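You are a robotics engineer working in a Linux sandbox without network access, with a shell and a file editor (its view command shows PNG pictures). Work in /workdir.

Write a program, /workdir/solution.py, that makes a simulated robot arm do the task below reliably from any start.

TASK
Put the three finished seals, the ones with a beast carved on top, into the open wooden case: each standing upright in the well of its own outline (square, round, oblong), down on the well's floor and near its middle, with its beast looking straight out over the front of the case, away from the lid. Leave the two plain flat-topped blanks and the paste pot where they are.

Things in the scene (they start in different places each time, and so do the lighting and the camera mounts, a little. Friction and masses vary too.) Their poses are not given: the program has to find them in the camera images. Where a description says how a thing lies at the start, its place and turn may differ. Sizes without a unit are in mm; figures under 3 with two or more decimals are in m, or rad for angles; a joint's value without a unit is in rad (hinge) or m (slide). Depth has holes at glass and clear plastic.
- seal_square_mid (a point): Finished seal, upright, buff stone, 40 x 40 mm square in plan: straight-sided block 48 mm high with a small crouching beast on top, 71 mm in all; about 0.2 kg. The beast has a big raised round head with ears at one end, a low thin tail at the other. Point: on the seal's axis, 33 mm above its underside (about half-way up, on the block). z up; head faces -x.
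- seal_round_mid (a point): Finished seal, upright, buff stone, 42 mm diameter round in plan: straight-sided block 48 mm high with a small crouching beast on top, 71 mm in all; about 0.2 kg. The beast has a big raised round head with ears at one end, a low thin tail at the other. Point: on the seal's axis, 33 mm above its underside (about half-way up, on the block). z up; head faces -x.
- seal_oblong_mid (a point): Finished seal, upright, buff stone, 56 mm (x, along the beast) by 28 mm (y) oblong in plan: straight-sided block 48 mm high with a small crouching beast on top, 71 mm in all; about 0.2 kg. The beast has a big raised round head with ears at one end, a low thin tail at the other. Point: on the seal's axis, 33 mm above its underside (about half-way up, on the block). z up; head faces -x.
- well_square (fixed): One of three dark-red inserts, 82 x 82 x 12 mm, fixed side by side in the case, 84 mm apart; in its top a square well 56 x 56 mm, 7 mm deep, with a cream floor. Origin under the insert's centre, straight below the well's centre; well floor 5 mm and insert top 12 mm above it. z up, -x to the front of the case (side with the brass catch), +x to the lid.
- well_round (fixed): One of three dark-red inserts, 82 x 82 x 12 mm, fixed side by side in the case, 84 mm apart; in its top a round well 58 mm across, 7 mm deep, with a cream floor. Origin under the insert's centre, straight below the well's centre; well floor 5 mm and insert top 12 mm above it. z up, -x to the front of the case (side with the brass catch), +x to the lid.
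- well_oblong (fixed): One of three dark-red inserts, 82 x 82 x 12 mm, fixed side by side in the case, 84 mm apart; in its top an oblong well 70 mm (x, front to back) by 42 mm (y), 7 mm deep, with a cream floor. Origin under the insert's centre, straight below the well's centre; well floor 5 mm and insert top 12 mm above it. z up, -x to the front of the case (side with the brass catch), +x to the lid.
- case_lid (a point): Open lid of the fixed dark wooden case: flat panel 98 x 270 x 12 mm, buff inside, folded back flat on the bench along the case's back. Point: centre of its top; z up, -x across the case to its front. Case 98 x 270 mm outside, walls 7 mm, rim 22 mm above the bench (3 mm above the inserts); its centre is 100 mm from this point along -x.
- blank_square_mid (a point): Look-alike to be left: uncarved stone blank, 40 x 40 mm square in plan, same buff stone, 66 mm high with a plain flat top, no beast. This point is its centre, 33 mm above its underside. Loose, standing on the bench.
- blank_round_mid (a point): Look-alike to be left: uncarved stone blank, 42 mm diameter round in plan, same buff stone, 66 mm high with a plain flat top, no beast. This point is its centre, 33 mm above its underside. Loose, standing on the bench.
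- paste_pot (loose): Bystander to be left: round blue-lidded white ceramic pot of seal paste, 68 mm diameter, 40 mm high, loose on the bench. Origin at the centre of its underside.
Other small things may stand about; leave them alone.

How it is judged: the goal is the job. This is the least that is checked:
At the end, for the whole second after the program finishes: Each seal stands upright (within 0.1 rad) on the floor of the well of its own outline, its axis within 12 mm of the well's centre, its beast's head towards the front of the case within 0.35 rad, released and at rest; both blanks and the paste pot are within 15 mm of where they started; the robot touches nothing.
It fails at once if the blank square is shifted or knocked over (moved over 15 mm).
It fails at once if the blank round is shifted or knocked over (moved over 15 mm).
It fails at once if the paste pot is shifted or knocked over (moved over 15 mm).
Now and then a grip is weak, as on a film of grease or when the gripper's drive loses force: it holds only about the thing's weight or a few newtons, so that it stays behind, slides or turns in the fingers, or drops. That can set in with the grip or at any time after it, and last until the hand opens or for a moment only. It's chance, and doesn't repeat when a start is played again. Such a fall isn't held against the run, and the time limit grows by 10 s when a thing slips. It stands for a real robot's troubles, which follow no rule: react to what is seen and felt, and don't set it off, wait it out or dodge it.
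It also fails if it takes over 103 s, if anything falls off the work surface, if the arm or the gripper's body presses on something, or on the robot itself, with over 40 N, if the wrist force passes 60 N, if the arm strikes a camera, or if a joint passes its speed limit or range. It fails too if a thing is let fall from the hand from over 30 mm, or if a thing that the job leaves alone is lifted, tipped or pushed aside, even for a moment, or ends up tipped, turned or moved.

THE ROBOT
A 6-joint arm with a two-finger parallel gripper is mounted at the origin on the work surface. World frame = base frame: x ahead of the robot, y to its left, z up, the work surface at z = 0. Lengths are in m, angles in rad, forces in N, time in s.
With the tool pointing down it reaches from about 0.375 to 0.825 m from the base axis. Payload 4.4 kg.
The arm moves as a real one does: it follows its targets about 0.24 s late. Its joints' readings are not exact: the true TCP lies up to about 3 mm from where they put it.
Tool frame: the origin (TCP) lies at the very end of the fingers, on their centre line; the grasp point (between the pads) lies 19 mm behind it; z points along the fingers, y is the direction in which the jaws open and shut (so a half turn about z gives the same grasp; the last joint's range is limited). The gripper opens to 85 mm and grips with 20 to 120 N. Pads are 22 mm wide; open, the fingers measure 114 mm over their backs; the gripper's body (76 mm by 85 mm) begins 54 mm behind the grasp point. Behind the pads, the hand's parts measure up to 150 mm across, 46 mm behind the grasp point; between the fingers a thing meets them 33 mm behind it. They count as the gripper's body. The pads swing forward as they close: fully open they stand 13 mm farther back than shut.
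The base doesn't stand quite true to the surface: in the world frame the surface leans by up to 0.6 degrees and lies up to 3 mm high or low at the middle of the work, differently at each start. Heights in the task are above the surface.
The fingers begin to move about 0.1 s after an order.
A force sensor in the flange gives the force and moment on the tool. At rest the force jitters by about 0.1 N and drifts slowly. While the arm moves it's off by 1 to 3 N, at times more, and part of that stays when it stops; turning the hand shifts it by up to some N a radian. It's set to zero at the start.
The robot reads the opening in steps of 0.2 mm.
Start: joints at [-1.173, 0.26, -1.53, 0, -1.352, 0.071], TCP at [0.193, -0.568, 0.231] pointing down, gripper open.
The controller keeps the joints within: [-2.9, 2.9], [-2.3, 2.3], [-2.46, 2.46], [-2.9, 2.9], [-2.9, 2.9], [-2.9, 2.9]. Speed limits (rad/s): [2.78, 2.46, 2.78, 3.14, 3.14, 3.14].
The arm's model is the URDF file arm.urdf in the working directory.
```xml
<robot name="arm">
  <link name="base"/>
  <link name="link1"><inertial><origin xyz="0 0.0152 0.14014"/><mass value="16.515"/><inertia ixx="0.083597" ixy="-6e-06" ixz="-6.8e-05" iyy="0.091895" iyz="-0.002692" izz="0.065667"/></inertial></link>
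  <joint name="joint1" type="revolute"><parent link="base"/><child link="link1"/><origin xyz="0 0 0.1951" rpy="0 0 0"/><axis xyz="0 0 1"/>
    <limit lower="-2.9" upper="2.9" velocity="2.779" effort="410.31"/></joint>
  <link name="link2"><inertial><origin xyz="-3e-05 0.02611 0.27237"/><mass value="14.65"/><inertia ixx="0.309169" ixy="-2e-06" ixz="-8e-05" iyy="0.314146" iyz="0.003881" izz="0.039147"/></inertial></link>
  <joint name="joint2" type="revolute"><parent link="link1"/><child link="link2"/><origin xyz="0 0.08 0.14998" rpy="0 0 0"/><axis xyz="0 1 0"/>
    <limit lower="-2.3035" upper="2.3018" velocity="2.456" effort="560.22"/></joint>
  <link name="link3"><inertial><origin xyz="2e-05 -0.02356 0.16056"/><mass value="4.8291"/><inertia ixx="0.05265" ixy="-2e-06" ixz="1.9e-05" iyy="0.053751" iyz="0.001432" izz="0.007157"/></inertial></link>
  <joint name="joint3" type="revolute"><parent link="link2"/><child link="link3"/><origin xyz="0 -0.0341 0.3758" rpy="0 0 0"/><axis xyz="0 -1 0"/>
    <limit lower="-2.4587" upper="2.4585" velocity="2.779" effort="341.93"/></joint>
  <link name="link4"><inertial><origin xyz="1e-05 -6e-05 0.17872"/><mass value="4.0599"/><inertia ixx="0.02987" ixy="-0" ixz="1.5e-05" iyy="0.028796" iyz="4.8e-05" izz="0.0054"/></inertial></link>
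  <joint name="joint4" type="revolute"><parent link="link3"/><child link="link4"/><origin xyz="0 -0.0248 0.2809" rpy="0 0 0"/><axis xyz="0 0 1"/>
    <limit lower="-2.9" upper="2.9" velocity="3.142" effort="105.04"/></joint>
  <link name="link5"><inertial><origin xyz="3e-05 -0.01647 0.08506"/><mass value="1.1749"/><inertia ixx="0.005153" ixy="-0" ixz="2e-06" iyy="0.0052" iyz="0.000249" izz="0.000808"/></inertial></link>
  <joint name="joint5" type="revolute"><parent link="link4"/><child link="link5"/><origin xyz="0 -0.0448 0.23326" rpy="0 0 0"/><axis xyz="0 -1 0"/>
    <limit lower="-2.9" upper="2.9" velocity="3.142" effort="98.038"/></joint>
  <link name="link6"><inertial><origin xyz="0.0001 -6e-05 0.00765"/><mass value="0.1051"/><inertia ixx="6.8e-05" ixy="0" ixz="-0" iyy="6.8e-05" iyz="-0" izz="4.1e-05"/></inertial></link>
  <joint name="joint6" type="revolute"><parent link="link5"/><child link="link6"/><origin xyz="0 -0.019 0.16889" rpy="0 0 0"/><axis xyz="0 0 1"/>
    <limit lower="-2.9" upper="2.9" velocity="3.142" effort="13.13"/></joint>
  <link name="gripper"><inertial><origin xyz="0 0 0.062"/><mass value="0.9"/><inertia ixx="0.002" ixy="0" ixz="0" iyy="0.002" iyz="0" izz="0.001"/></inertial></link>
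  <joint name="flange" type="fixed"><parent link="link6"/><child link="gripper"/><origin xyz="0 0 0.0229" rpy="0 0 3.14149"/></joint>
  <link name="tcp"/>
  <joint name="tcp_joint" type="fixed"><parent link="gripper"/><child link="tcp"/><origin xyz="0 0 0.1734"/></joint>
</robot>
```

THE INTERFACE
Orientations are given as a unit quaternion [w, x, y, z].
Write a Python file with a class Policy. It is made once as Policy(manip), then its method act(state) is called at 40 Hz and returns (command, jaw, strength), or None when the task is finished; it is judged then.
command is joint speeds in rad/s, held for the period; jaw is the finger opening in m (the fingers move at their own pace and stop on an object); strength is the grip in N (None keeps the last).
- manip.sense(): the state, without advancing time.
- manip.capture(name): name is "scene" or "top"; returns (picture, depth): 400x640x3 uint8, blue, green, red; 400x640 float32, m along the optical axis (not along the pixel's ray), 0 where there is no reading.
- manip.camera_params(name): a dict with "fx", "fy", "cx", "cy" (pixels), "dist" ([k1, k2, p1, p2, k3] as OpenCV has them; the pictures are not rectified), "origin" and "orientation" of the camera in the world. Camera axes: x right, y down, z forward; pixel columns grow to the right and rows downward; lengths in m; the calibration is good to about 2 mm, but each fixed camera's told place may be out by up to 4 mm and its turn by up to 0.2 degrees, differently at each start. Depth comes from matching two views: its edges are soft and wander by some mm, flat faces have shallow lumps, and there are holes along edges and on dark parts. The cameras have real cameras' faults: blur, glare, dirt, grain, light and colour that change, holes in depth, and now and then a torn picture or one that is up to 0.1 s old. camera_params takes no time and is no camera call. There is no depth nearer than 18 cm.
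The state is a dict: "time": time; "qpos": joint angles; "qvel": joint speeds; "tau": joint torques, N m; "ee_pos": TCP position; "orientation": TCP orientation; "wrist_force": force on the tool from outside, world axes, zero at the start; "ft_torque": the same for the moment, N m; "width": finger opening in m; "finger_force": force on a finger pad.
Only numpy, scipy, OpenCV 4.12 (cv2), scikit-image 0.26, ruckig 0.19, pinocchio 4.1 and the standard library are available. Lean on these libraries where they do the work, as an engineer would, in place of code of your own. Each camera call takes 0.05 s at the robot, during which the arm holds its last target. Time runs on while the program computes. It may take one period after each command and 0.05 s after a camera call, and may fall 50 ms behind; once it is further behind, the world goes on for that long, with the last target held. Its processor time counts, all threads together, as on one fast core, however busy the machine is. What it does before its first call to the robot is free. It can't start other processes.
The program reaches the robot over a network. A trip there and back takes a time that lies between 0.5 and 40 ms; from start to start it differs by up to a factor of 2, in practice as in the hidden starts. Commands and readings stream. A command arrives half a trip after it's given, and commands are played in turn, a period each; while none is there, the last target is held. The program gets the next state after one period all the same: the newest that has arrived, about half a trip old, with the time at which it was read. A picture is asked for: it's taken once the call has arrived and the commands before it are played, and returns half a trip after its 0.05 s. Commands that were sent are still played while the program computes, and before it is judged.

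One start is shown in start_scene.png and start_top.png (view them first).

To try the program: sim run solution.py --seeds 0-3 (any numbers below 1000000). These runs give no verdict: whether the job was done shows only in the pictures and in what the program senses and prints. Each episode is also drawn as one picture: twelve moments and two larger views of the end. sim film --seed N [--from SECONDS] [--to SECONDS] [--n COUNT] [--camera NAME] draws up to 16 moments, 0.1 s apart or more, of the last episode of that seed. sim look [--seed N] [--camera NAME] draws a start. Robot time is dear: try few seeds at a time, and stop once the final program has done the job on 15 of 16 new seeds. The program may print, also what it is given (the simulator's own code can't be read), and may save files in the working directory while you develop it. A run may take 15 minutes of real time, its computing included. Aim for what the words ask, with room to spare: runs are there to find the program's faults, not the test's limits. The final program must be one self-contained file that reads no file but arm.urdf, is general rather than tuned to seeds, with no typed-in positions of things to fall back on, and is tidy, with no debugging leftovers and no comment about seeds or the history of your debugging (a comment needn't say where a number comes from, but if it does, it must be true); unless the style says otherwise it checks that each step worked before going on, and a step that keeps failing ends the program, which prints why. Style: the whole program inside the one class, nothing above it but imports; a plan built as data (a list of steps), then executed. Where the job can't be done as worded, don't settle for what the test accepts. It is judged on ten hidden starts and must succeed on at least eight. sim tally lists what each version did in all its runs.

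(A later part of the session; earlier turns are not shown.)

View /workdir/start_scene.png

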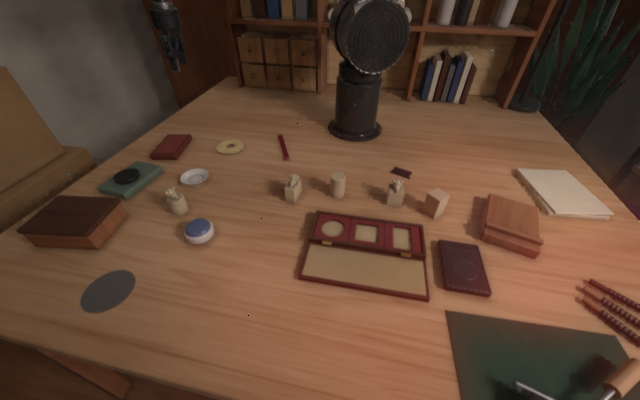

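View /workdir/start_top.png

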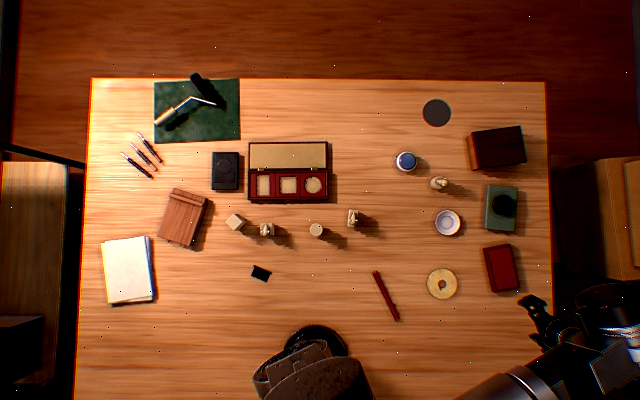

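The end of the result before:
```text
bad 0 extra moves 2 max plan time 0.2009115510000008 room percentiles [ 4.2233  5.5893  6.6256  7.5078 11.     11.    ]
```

```bash
cd /workdir; sim run solution.py --seeds 100-107
```

```text
seed 100: ran (51.18 s, 2.66 s of it while the program computed)
  peaks (forces smoothed over 0.04 s; joint_speed as a share of its limit): {'wrist_N': 14.57, 'joint_speed': 0.63}
  printed:
     16.0 s  the square seal is seated, 1.7 mm off centre and -0.00 rad off straight
     30.9 s  the round seal is seated, 3.5 mm off centre and +0.00 rad off straight
     48.5 s  the oblong seal is seated, 2.6 mm off centre and +0.01 rad off straight
     49.9 s  all three seals are seated
seed 101: ran (48.66 s, 2.4 s of it while the program computed)
  peaks (forces smoothed over 0.04 s; joint_speed as a share of its limit): {'wrist_N': 14.73, 'joint_speed': 0.47}
  printed:
      9.4 s  the square seal hangs 6 mm low in the fingers
     14.6 s  the square seal is seated, 1.7 mm off centre and -0.02 rad off straight
     30.7 s  the oblong seal is seated, 0.6 mm off centre and -0.02 rad off straight
     45.8 s  the round seal is seated, 3.5 mm off centre and -0.05 rad off straight
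     47.3 s  all three seals are seated
seed 102: ran (61.29 s, 2.86 s of it while the program computed)
  peaks (forces smoothed over 0.04 s; joint_speed as a share of its limit): {'wrist_N': 18.13, 'joint_speed': 0.6}
  printed:
     15.1 s  the round seal is seated, 1.2 mm off centre and +0.03 rad off straight
     31.2 s  the oblong seal is seated, 2.9 mm off centre and -0.03 rad off straight
     45.5 s  the square seal is 6 mm from the middle of its well
     58.7 s  the square seal is seated, 0.9 mm off centre and +0.01 rad off straight
     60.0 s  all three seals are seated
seed 103: ran (48.57 s, 3.48 s of it while the program computed)
  peaks (forces smoothed over 0.04 s; joint_speed as a share of its limit): {'wrist_N': 15.54, 'joint_speed': 0.63}
  printed:
     16.0 s  the square seal is seated, 2.3 mm off centre and -0.03 rad off straight
     30.6 s  the oblong seal is seated, 0.7 mm off centre and +0.01 rad off straight
     45.8 s  the round seal is seated, 1.6 mm off centre and +0.04 rad off straight
     47.2 s  all three seals are seated
seed 104: ran (50.88 s, 2.57 s of it while the program computed)
  peaks (forces smoothed over 0.04 s; joint_speed as a share of its limit): {'wrist_N': 17.62, 'joint_speed': 0.62}
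  printed:
     17.3 s  the round seal is seated, 1.8 mm off centre and -0.05 rad off straight
     33.2 s  the oblong seal is seated, 0.4 mm off centre and +0.04 rad off straight
     48.0 s  the square seal is seated, 0.4 mm off centre and -0.02 rad off straight
     49.5 s  all three seals are seated
seed 105: ran (51.22 s, 2.8 s of it while the program computed)
  peaks (forces smoothed over 0.04 s; joint_speed as a share of its limit): {'wrist_N': 15.6, 'joint_speed': 0.48}
  printed:
     16.1 s  the round seal is seated, 3.0 mm off centre and +0.03 rad off straight
     32.3 s  the oblong seal is seated, 1.8 mm off centre and -0.05 rad off straight
     48.6 s  the square seal is seated, 1.1 mm off centre and -0.02 rad off straight
     49.9 s  all three seals are seated
seed 106: ran (47.43 s, 2.5 s of it while the program computed)
  peaks (forces smoothed over 0.04 s; joint_speed as a share of its limit): {'wrist_N': 15.1, 'joint_speed': 0.63}
  printed:
     15.7 s  the oblong seal is seated, 0.7 mm off centre and +0.04 rad off straight
     29.4 s  the round seal is seated, 1.8 mm off centre and -0.03 rad off straight
     44.9 s  the square seal is seated, 1.1 mm off centre and +0.03 rad off straight
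     46.1 s  all three seals are seated
seed 107: ran (57.35 s, 2.46 s of it while the program computed)
  peaks (forces smoothed over 0.04 s; joint_speed as a share of its limit): {'wrist_N': 14.53, 'joint_speed': 0.62}
  printed:
     14.8 s  the round seal is seated, 3.4 mm off centre and -0.02 rad off straight
     20.9 s  oblong seal: it slipped in the fingers
     23.2 s  the oblong seal is 546 mm from the middle of its well
     40.0 s  the oblong seal is seated, 1.0 mm off centre and -0.00 rad off straight
     54.8 s  the square seal is seated, 0.7 mm off centre and -0.01 rad off straight
     56.0 s  all three seals are seated
seed 100 drawn, picture: /workdir/pics/film_41_100.png
seed 101 drawn, picture: /workdir/pics/film_41_101.png
seed 102 drawn, picture: /workdir/pics/film_41_102.png
seed 103 drawn, picture: /workdir/pics/film_41_103.png
seed 104 drawn, picture: /workdir/pics/film_41_104.png
seed 105 drawn, picture: /workdir/pics/film_41_105.png
seed 106 drawn, picture: /workdir/pics/film_41_106.png
seed 107 drawn, picture: /workdir/pics/film_41_107.png
8 run
```

```bash
cd /workdir; sim run solution.py --seeds 108-115 | grep -v drawn; ls pics | grep film_4; python3 - <<'E'
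import cv2,glob,numpy as np
for b,rng in enumerate((range(100,108),range(108,116))):
    T=[]
    for s in rng:
        im=cv2.imread(sorted(glob.glob(f'pics/film_*_{s}.png'))[-1])
        a=cv2.resize(im[60:190,20:290],None,fx=2,fy=2,interpolation=cv2.INTER_CUBIC); e=im[795:1055,640:1180]
        t=cv2.resize(im[800:1000,130:480],(455,260),interpolation=cv2.INTER_CUBIC)
        r=np.hstack([a,e,t]); cv2.putText(r,str(s),(5,20),0,.7,(0,255,255),2); T.append(r)
    for h in (0,1): cv2.imwrite(f'pics/fin{2*b+h}.png',np.vstack(T[4*h:4*h+4]))
E
```

View /workdir/pics/fin0.png

View /workdir/pics/fin1.png

View /workdir/pics/fin2.png

View /workdir/pics/fin3.png

```text
seed 108: ran (48.93 s, 2.12 s of it while the program computed)
  peaks (forces smoothed over 0.04 s; joint_speed as a share of its limit): {'wrist_N': 17.06, 'joint_speed': 0.58}
  printed:
     16.1 s  the oblong seal is seated, 1.9 mm off centre and -0.02 rad off straight
     32.4 s  the round seal is seated, 0.6 mm off centre and +0.07 rad off straight
     46.2 s  the square seal is seated, 1.3 mm off centre and -0.04 rad off straight
     47.6 s  all three seals are seated
seed 109: ran (47.1 s, 2.67 s of it while the program computed)
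  peaks (forces smoothed over 0.04 s; joint_speed as a share of its limit): {'wrist_N': 13.66, 'joint_speed': 0.63}
  printed:
     15.7 s  the oblong seal is seated, 3.6 mm off centre and -0.05 rad off straight
     25.0 s  the round seal hangs 6 mm low in the fingers
     30.3 s  the round seal is seated, 3.7 mm off centre and +0.01 rad off straight
     44.7 s  the square seal is seated, 2.6 mm off centre and -0.04 rad off straight
     45.8 s  all three seals are seated
seed 110: ran (47.58 s, 3.08 s of it while the program computed)
  peaks (forces smoothed over 0.04 s; joint_speed as a share of its limit): {'wrist_N': 15.57, 'joint_speed': 0.47}
  printed:
     15.8 s  the round seal is seated, 0.8 mm off centre and -0.04 rad off straight
     29.9 s  the oblong seal is seated, 0.8 mm off centre and +0.01 rad off straight
     45.1 s  the square seal is seated, 1.3 mm off centre and -0.01 rad off straight
     46.3 s  all three seals are seated
seed 111: ran (50.35 s, 2.38 s of it while the program computed)
  peaks (forces smoothed over 0.04 s; joint_speed as a share of its limit): {'wrist_N': 13.88, 'joint_speed': 0.62}
  printed:
     15.7 s  the square seal is seated, 3.1 mm off centre and -0.02 rad off straight
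     32.1 s  the oblong seal is seated, 0.7 mm off centre and +0.01 rad off straight
     47.7 s  the round seal is seated, 0.1 mm off centre and -0.08 rad off straight
     49.0 s  all three seals are seated
seed 112: ran (49.08 s, 3.12 s of it while the program computed)
  peaks (forces smoothed over 0.04 s; joint_speed as a share of its limit): {'wrist_N': 15.56, 'joint_speed': 0.63}
  printed:
     15.8 s  the square seal is seated, 2.2 mm off centre and -0.02 rad off straight
     29.7 s  the oblong seal is seated, 3.5 mm off centre and -0.02 rad off straight
     46.3 s  the round seal is seated, 1.5 mm off centre and -0.05 rad off straight
     47.8 s  all three seals are seated
seed 113: ran (66.82 s, 4.19 s of it while the program computed)
  peaks (forces smoothed over 0.04 s; joint_speed as a share of its limit): {'wrist_N': 14.04, 'joint_speed': 0.63}
  printed:
     17.0 s  the oblong seal is seated, 1.5 mm off centre and +0.00 rad off straight
     28.2 s  the round seal hangs 6 mm low in the fingers
     33.8 s  the round seal is 6 mm from the middle of its well
     41.7 s  the round seal hangs 9 mm low in the fingers
     47.3 s  the round seal is seated, 1.8 mm off centre and -0.00 rad off straight
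     63.7 s  the square seal is seated, 0.9 mm off centre and +0.04 rad off straight
     65.5 s  all three seals are seated
seed 114: ran (49.74 s, 2.36 s of it while the program computed)
  peaks (forces smoothed over 0.04 s; joint_speed as a share of its limit): {'wrist_N': 15.44, 'joint_speed': 0.63}
  printed:
     16.6 s  the oblong seal is seated, 1.3 mm off centre and -0.02 rad off straight
     31.7 s  the square seal is seated, 1.9 mm off centre and -0.03 rad off straight
     47.2 s  the round seal is seated, 1.9 mm off centre and -0.04 rad off straight
     48.4 s  all three seals are seated
seed 115: ran (47.84 s, 2.38 s of it while the program computed)
  peaks (forces smoothed over 0.04 s; joint_speed as a share of its limit): {'wrist_N': 16.74, 'joint_speed': 0.63}
  printed:
     14.8 s  the oblong seal is seated, 0.9 mm off centre and +0.01 rad off straight
     30.6 s  the round seal is seated, 1.0 mm off centre and +0.10 rad off straight
     45.1 s  the square seal is seated, 0.4 mm off centre and -0.01 rad off straight
     46.5 s  all three seals are seated
8 run
film_41_100.png
film_41_101.png
film_41_102.png
film_41_103.png
film_41_104.png
film_41_105.png
film_41_106.png
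film_41_107.png
film_49_108.png
film_49_109.png
film_49_110.png
film_49_111.png
film_49_112.png
film_49_113.png
film_49_114.png
film_49_115.png
```

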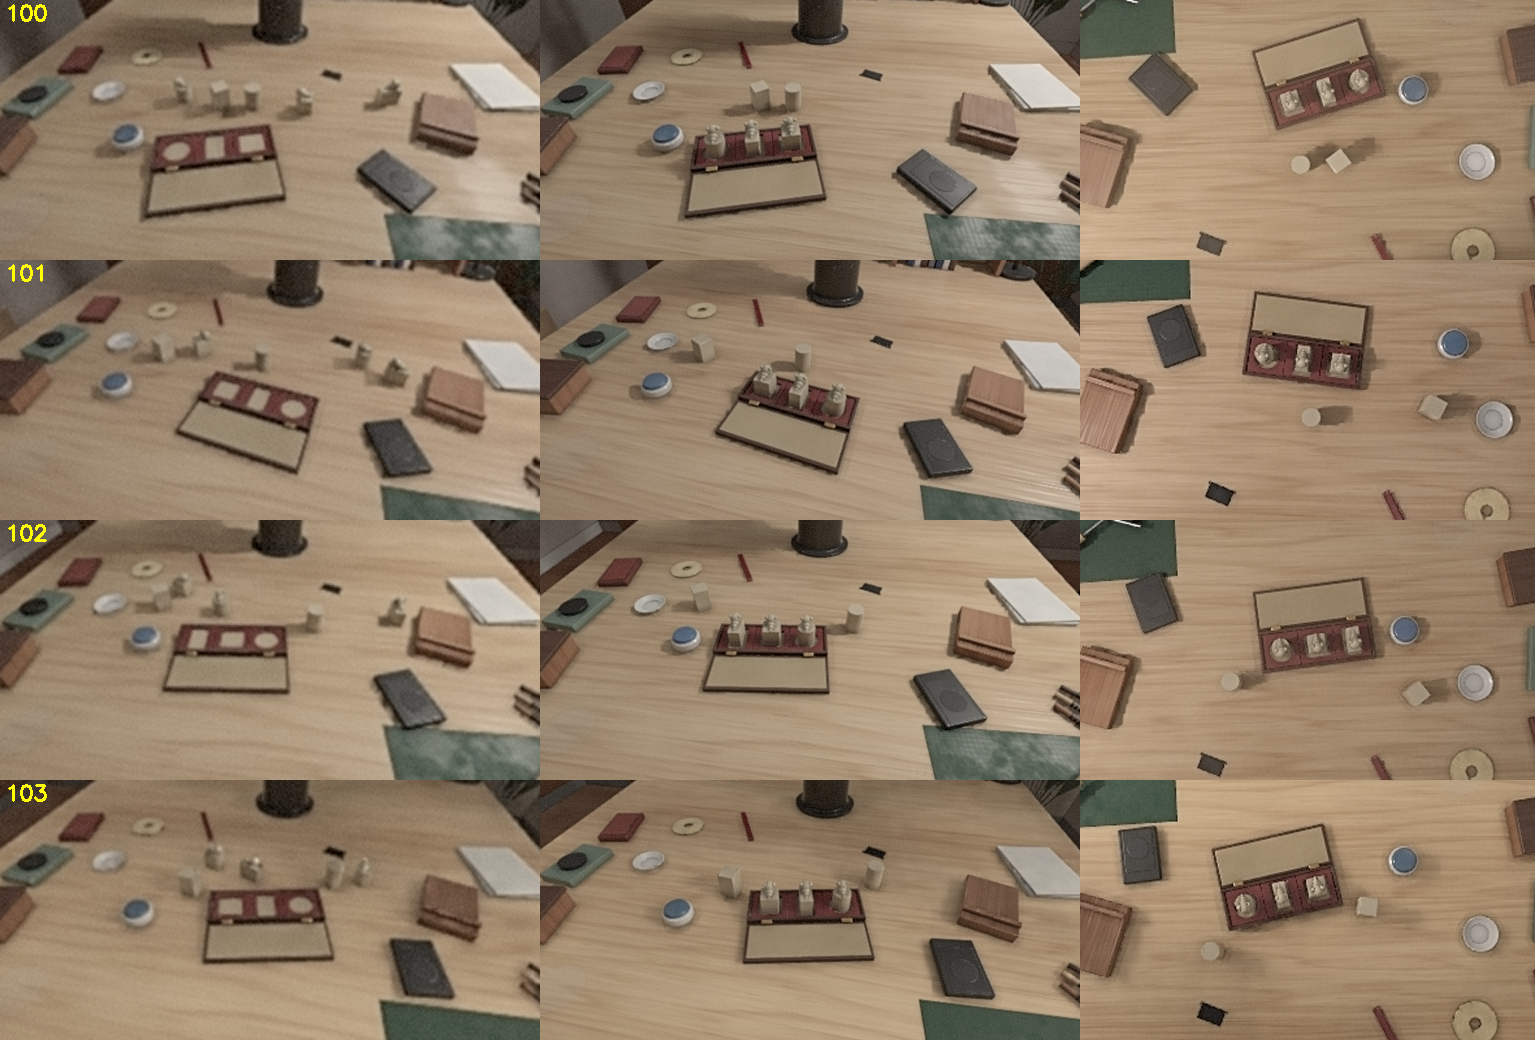

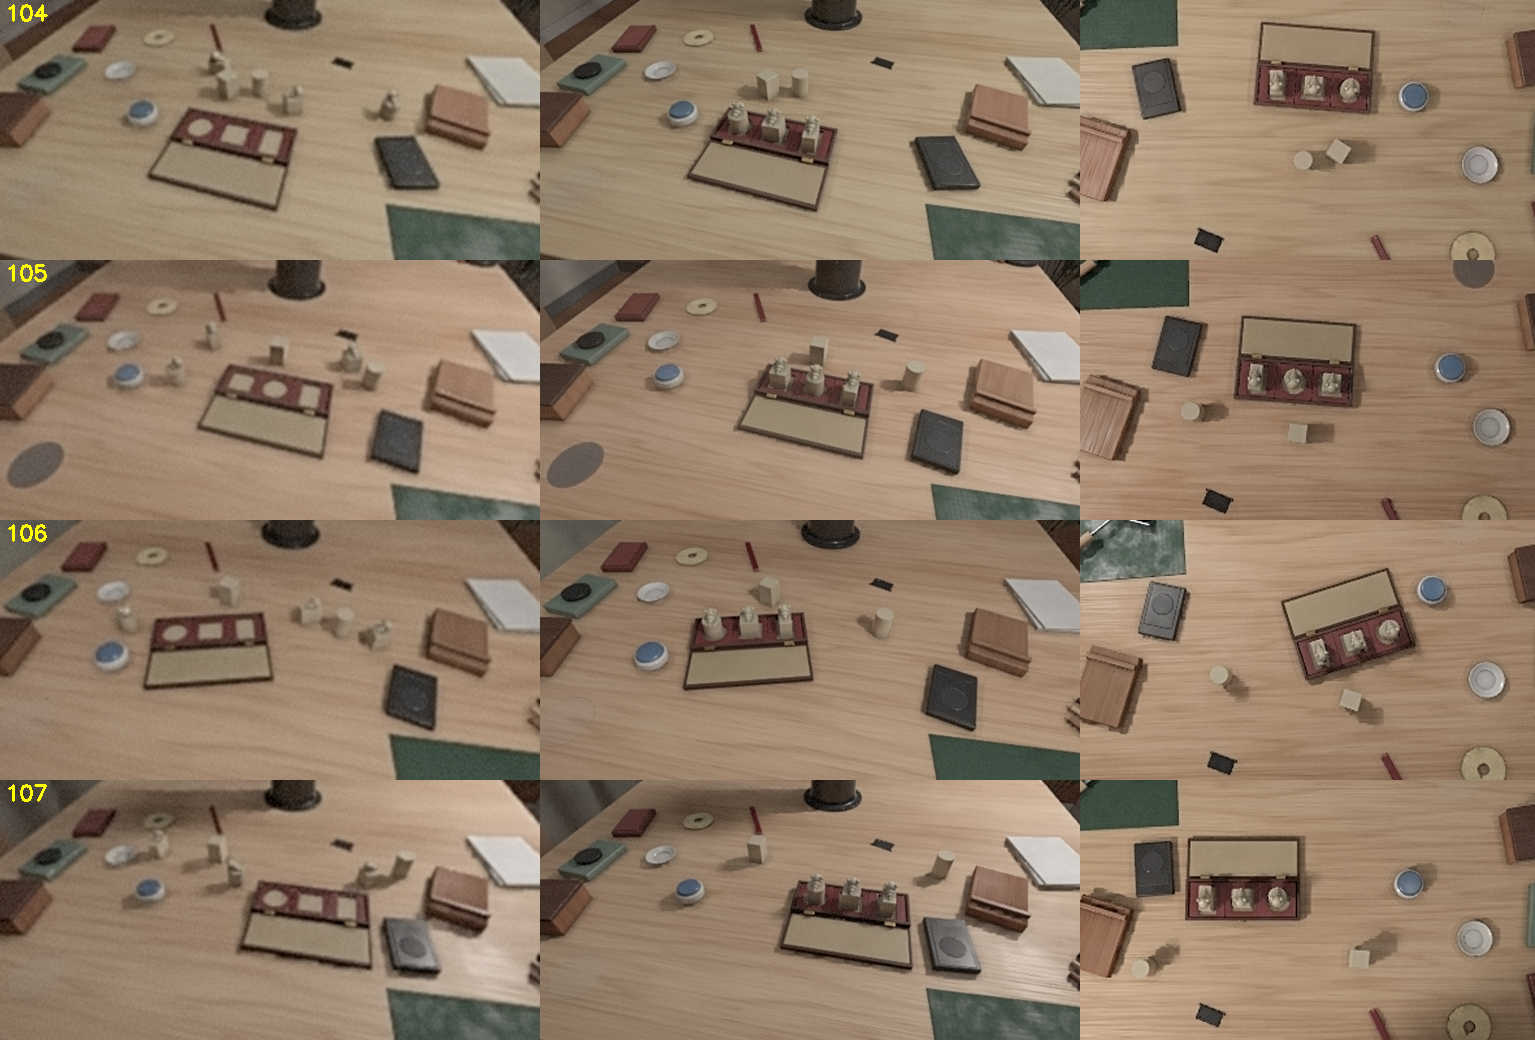

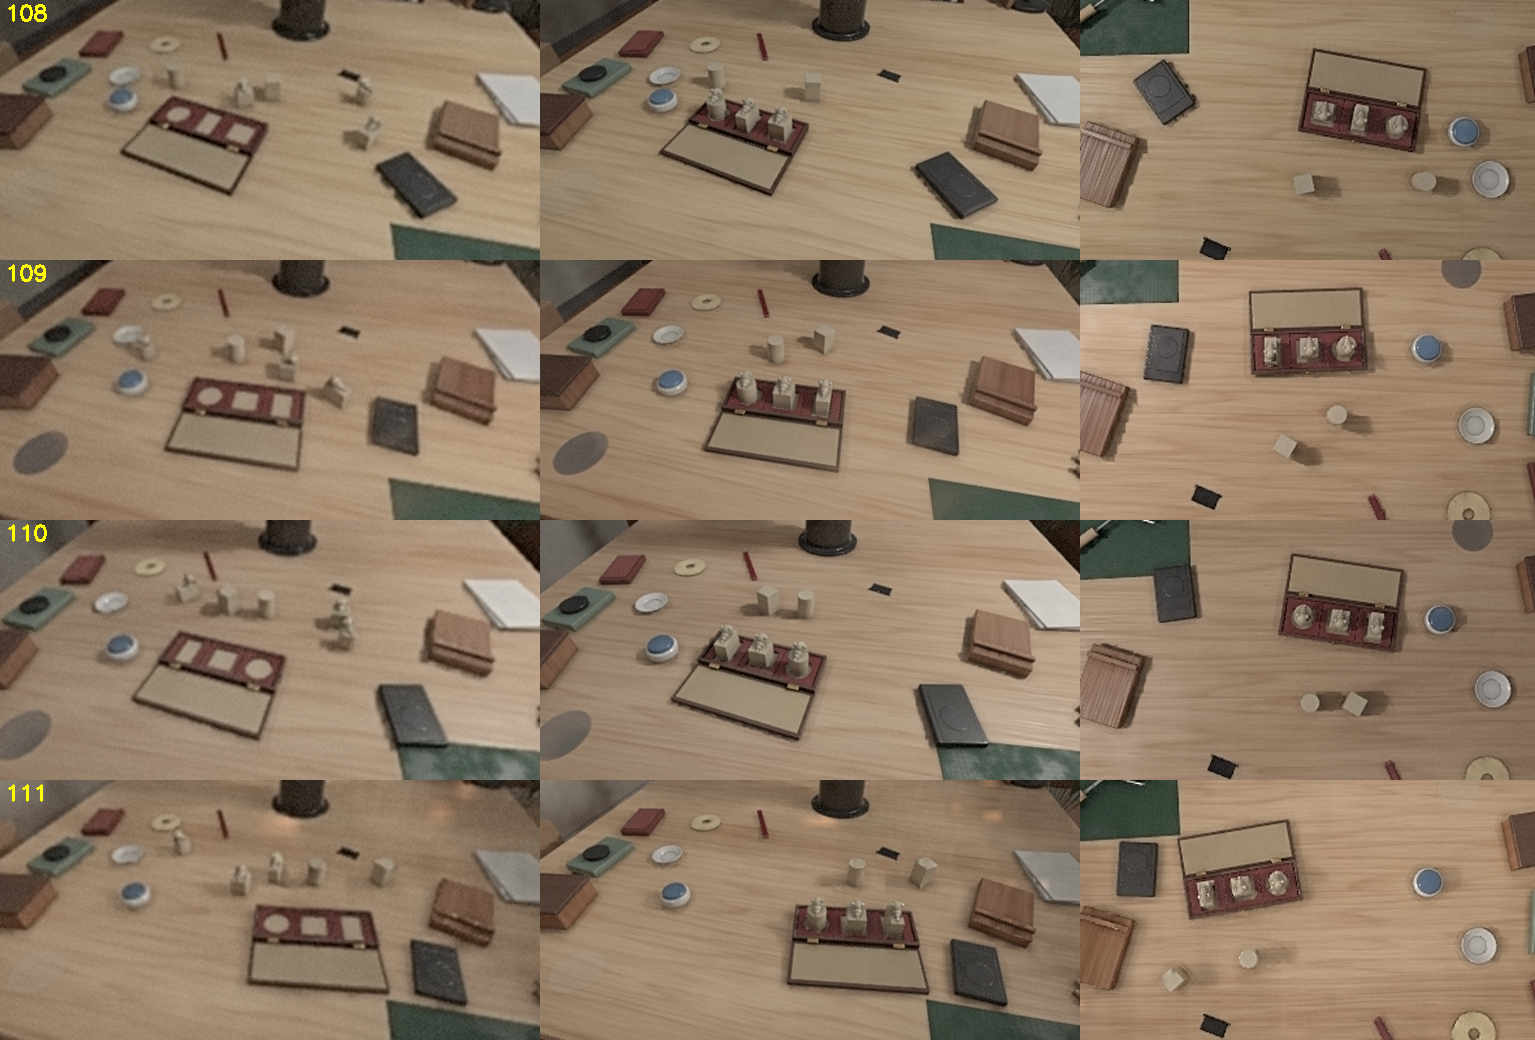

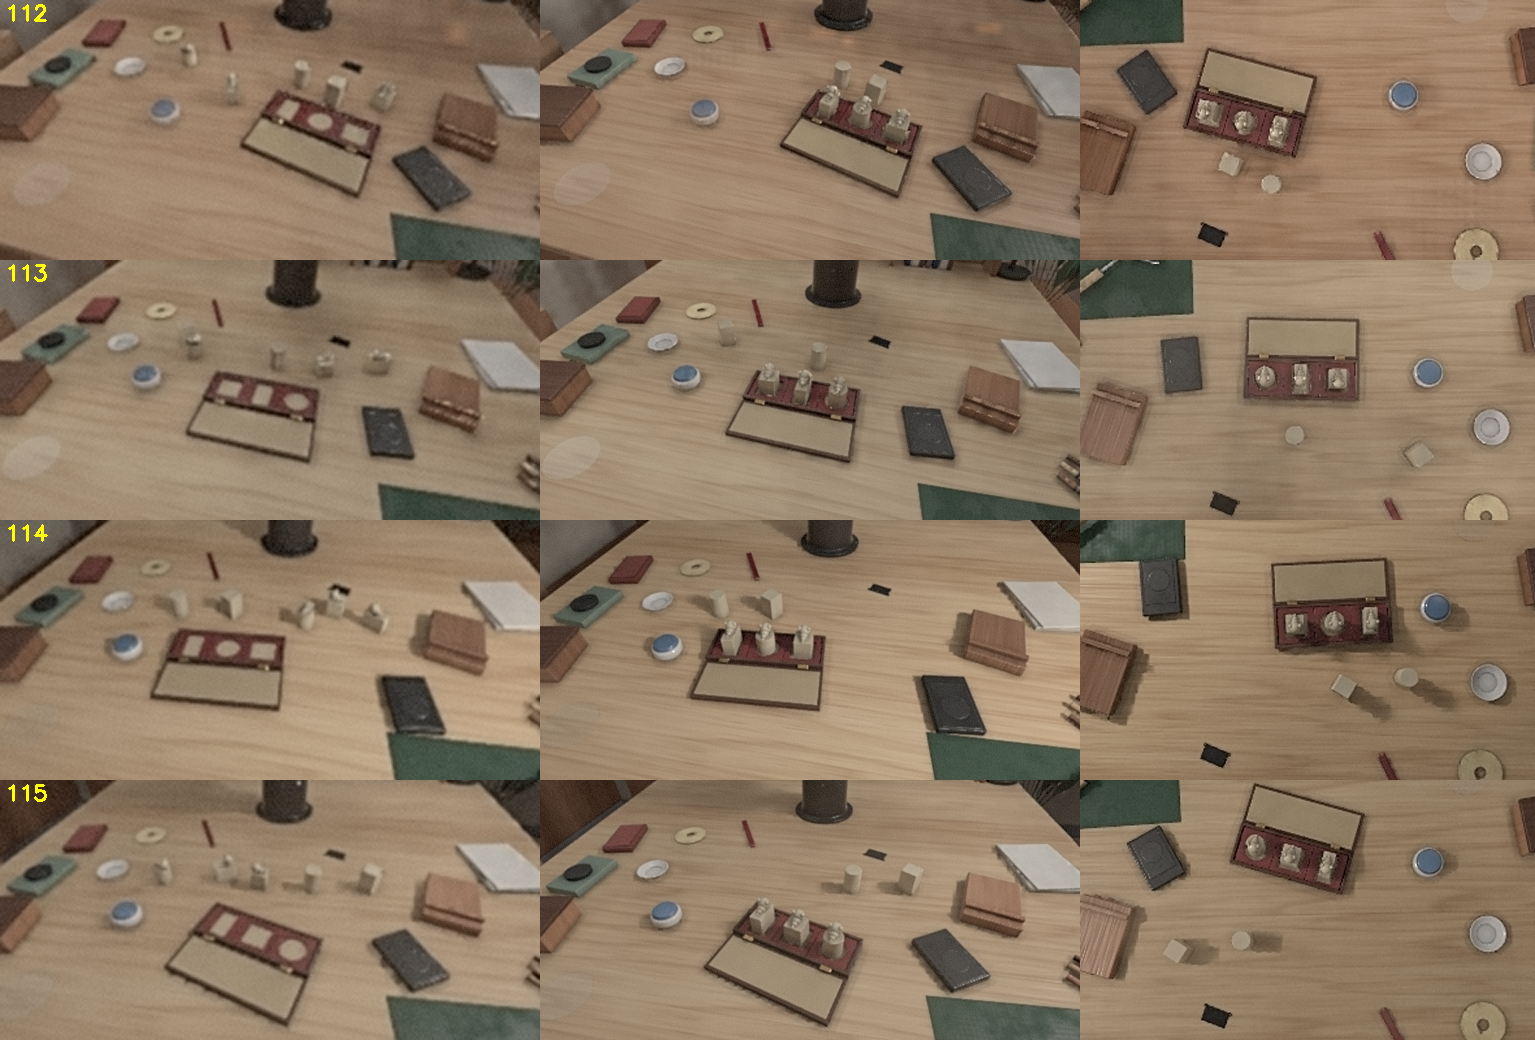

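```bash
cd /workdir; sim tally | tail -30; python3 - <<'E'
import ast
t=ast.parse(open('solution.py').read()); print({type(n).__name__ for n in t.body})
E
grep -n -i "seed\|debug\|open(" solution.py; rm -rf data logs __pycache__ dev/__pycache__
```

```text
version 1, dev/probe.py: 4 runs, on seeds 0-3; peak wrist force 0 N, highest fall 0 mm, largest shift of a thing to be left alone 0 mm
version 2, dev/close.py: 1 runs, on seeds 0; peak wrist force 46 N, highest fall 0 mm, largest shift of a thing to be left alone 0 mm
version 3, dev/probe2.py: 8 runs, on seeds 4-11; peak wrist force 0 N, highest fall 0 mm, largest shift of a thing to be left alone 0 mm
version 4, dev/w.py: 2 runs, on seeds 0-1; peak wrist force 62 N, highest fall 0 mm, largest shift of a thing to be left alone 0 mm
version 5, dev/w.py: 4 runs, on seeds 0,2,4,10; peak wrist force 22 N, highest fall 1 mm, largest shift of a thing to be left alone 0 mm
version 6, dev/w.py: 6 runs, on seeds 11-16; peak wrist force 20 N, highest fall 1 mm, largest shift of a thing to be left alone 0 mm
version 7, dev/w.py: 4 runs, on seeds 12-14,16; peak wrist force 23 N, highest fall 30 mm, largest shift of a thing to be left alone 0 mm
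version 8, dev/w.py: 4 runs, on seeds 11-13,15; peak wrist force 47 N, highest fall 32 mm, largest shift of a thing to be left alone 0 mm
version 9, solution.py as it stands: 16 runs, on seeds 100-115; peak wrist force 18 N, highest fall 2 mm, largest shift of a thing to be left alone 0 mm
{'Import', 'ClassDef', 'ImportFrom'}
```

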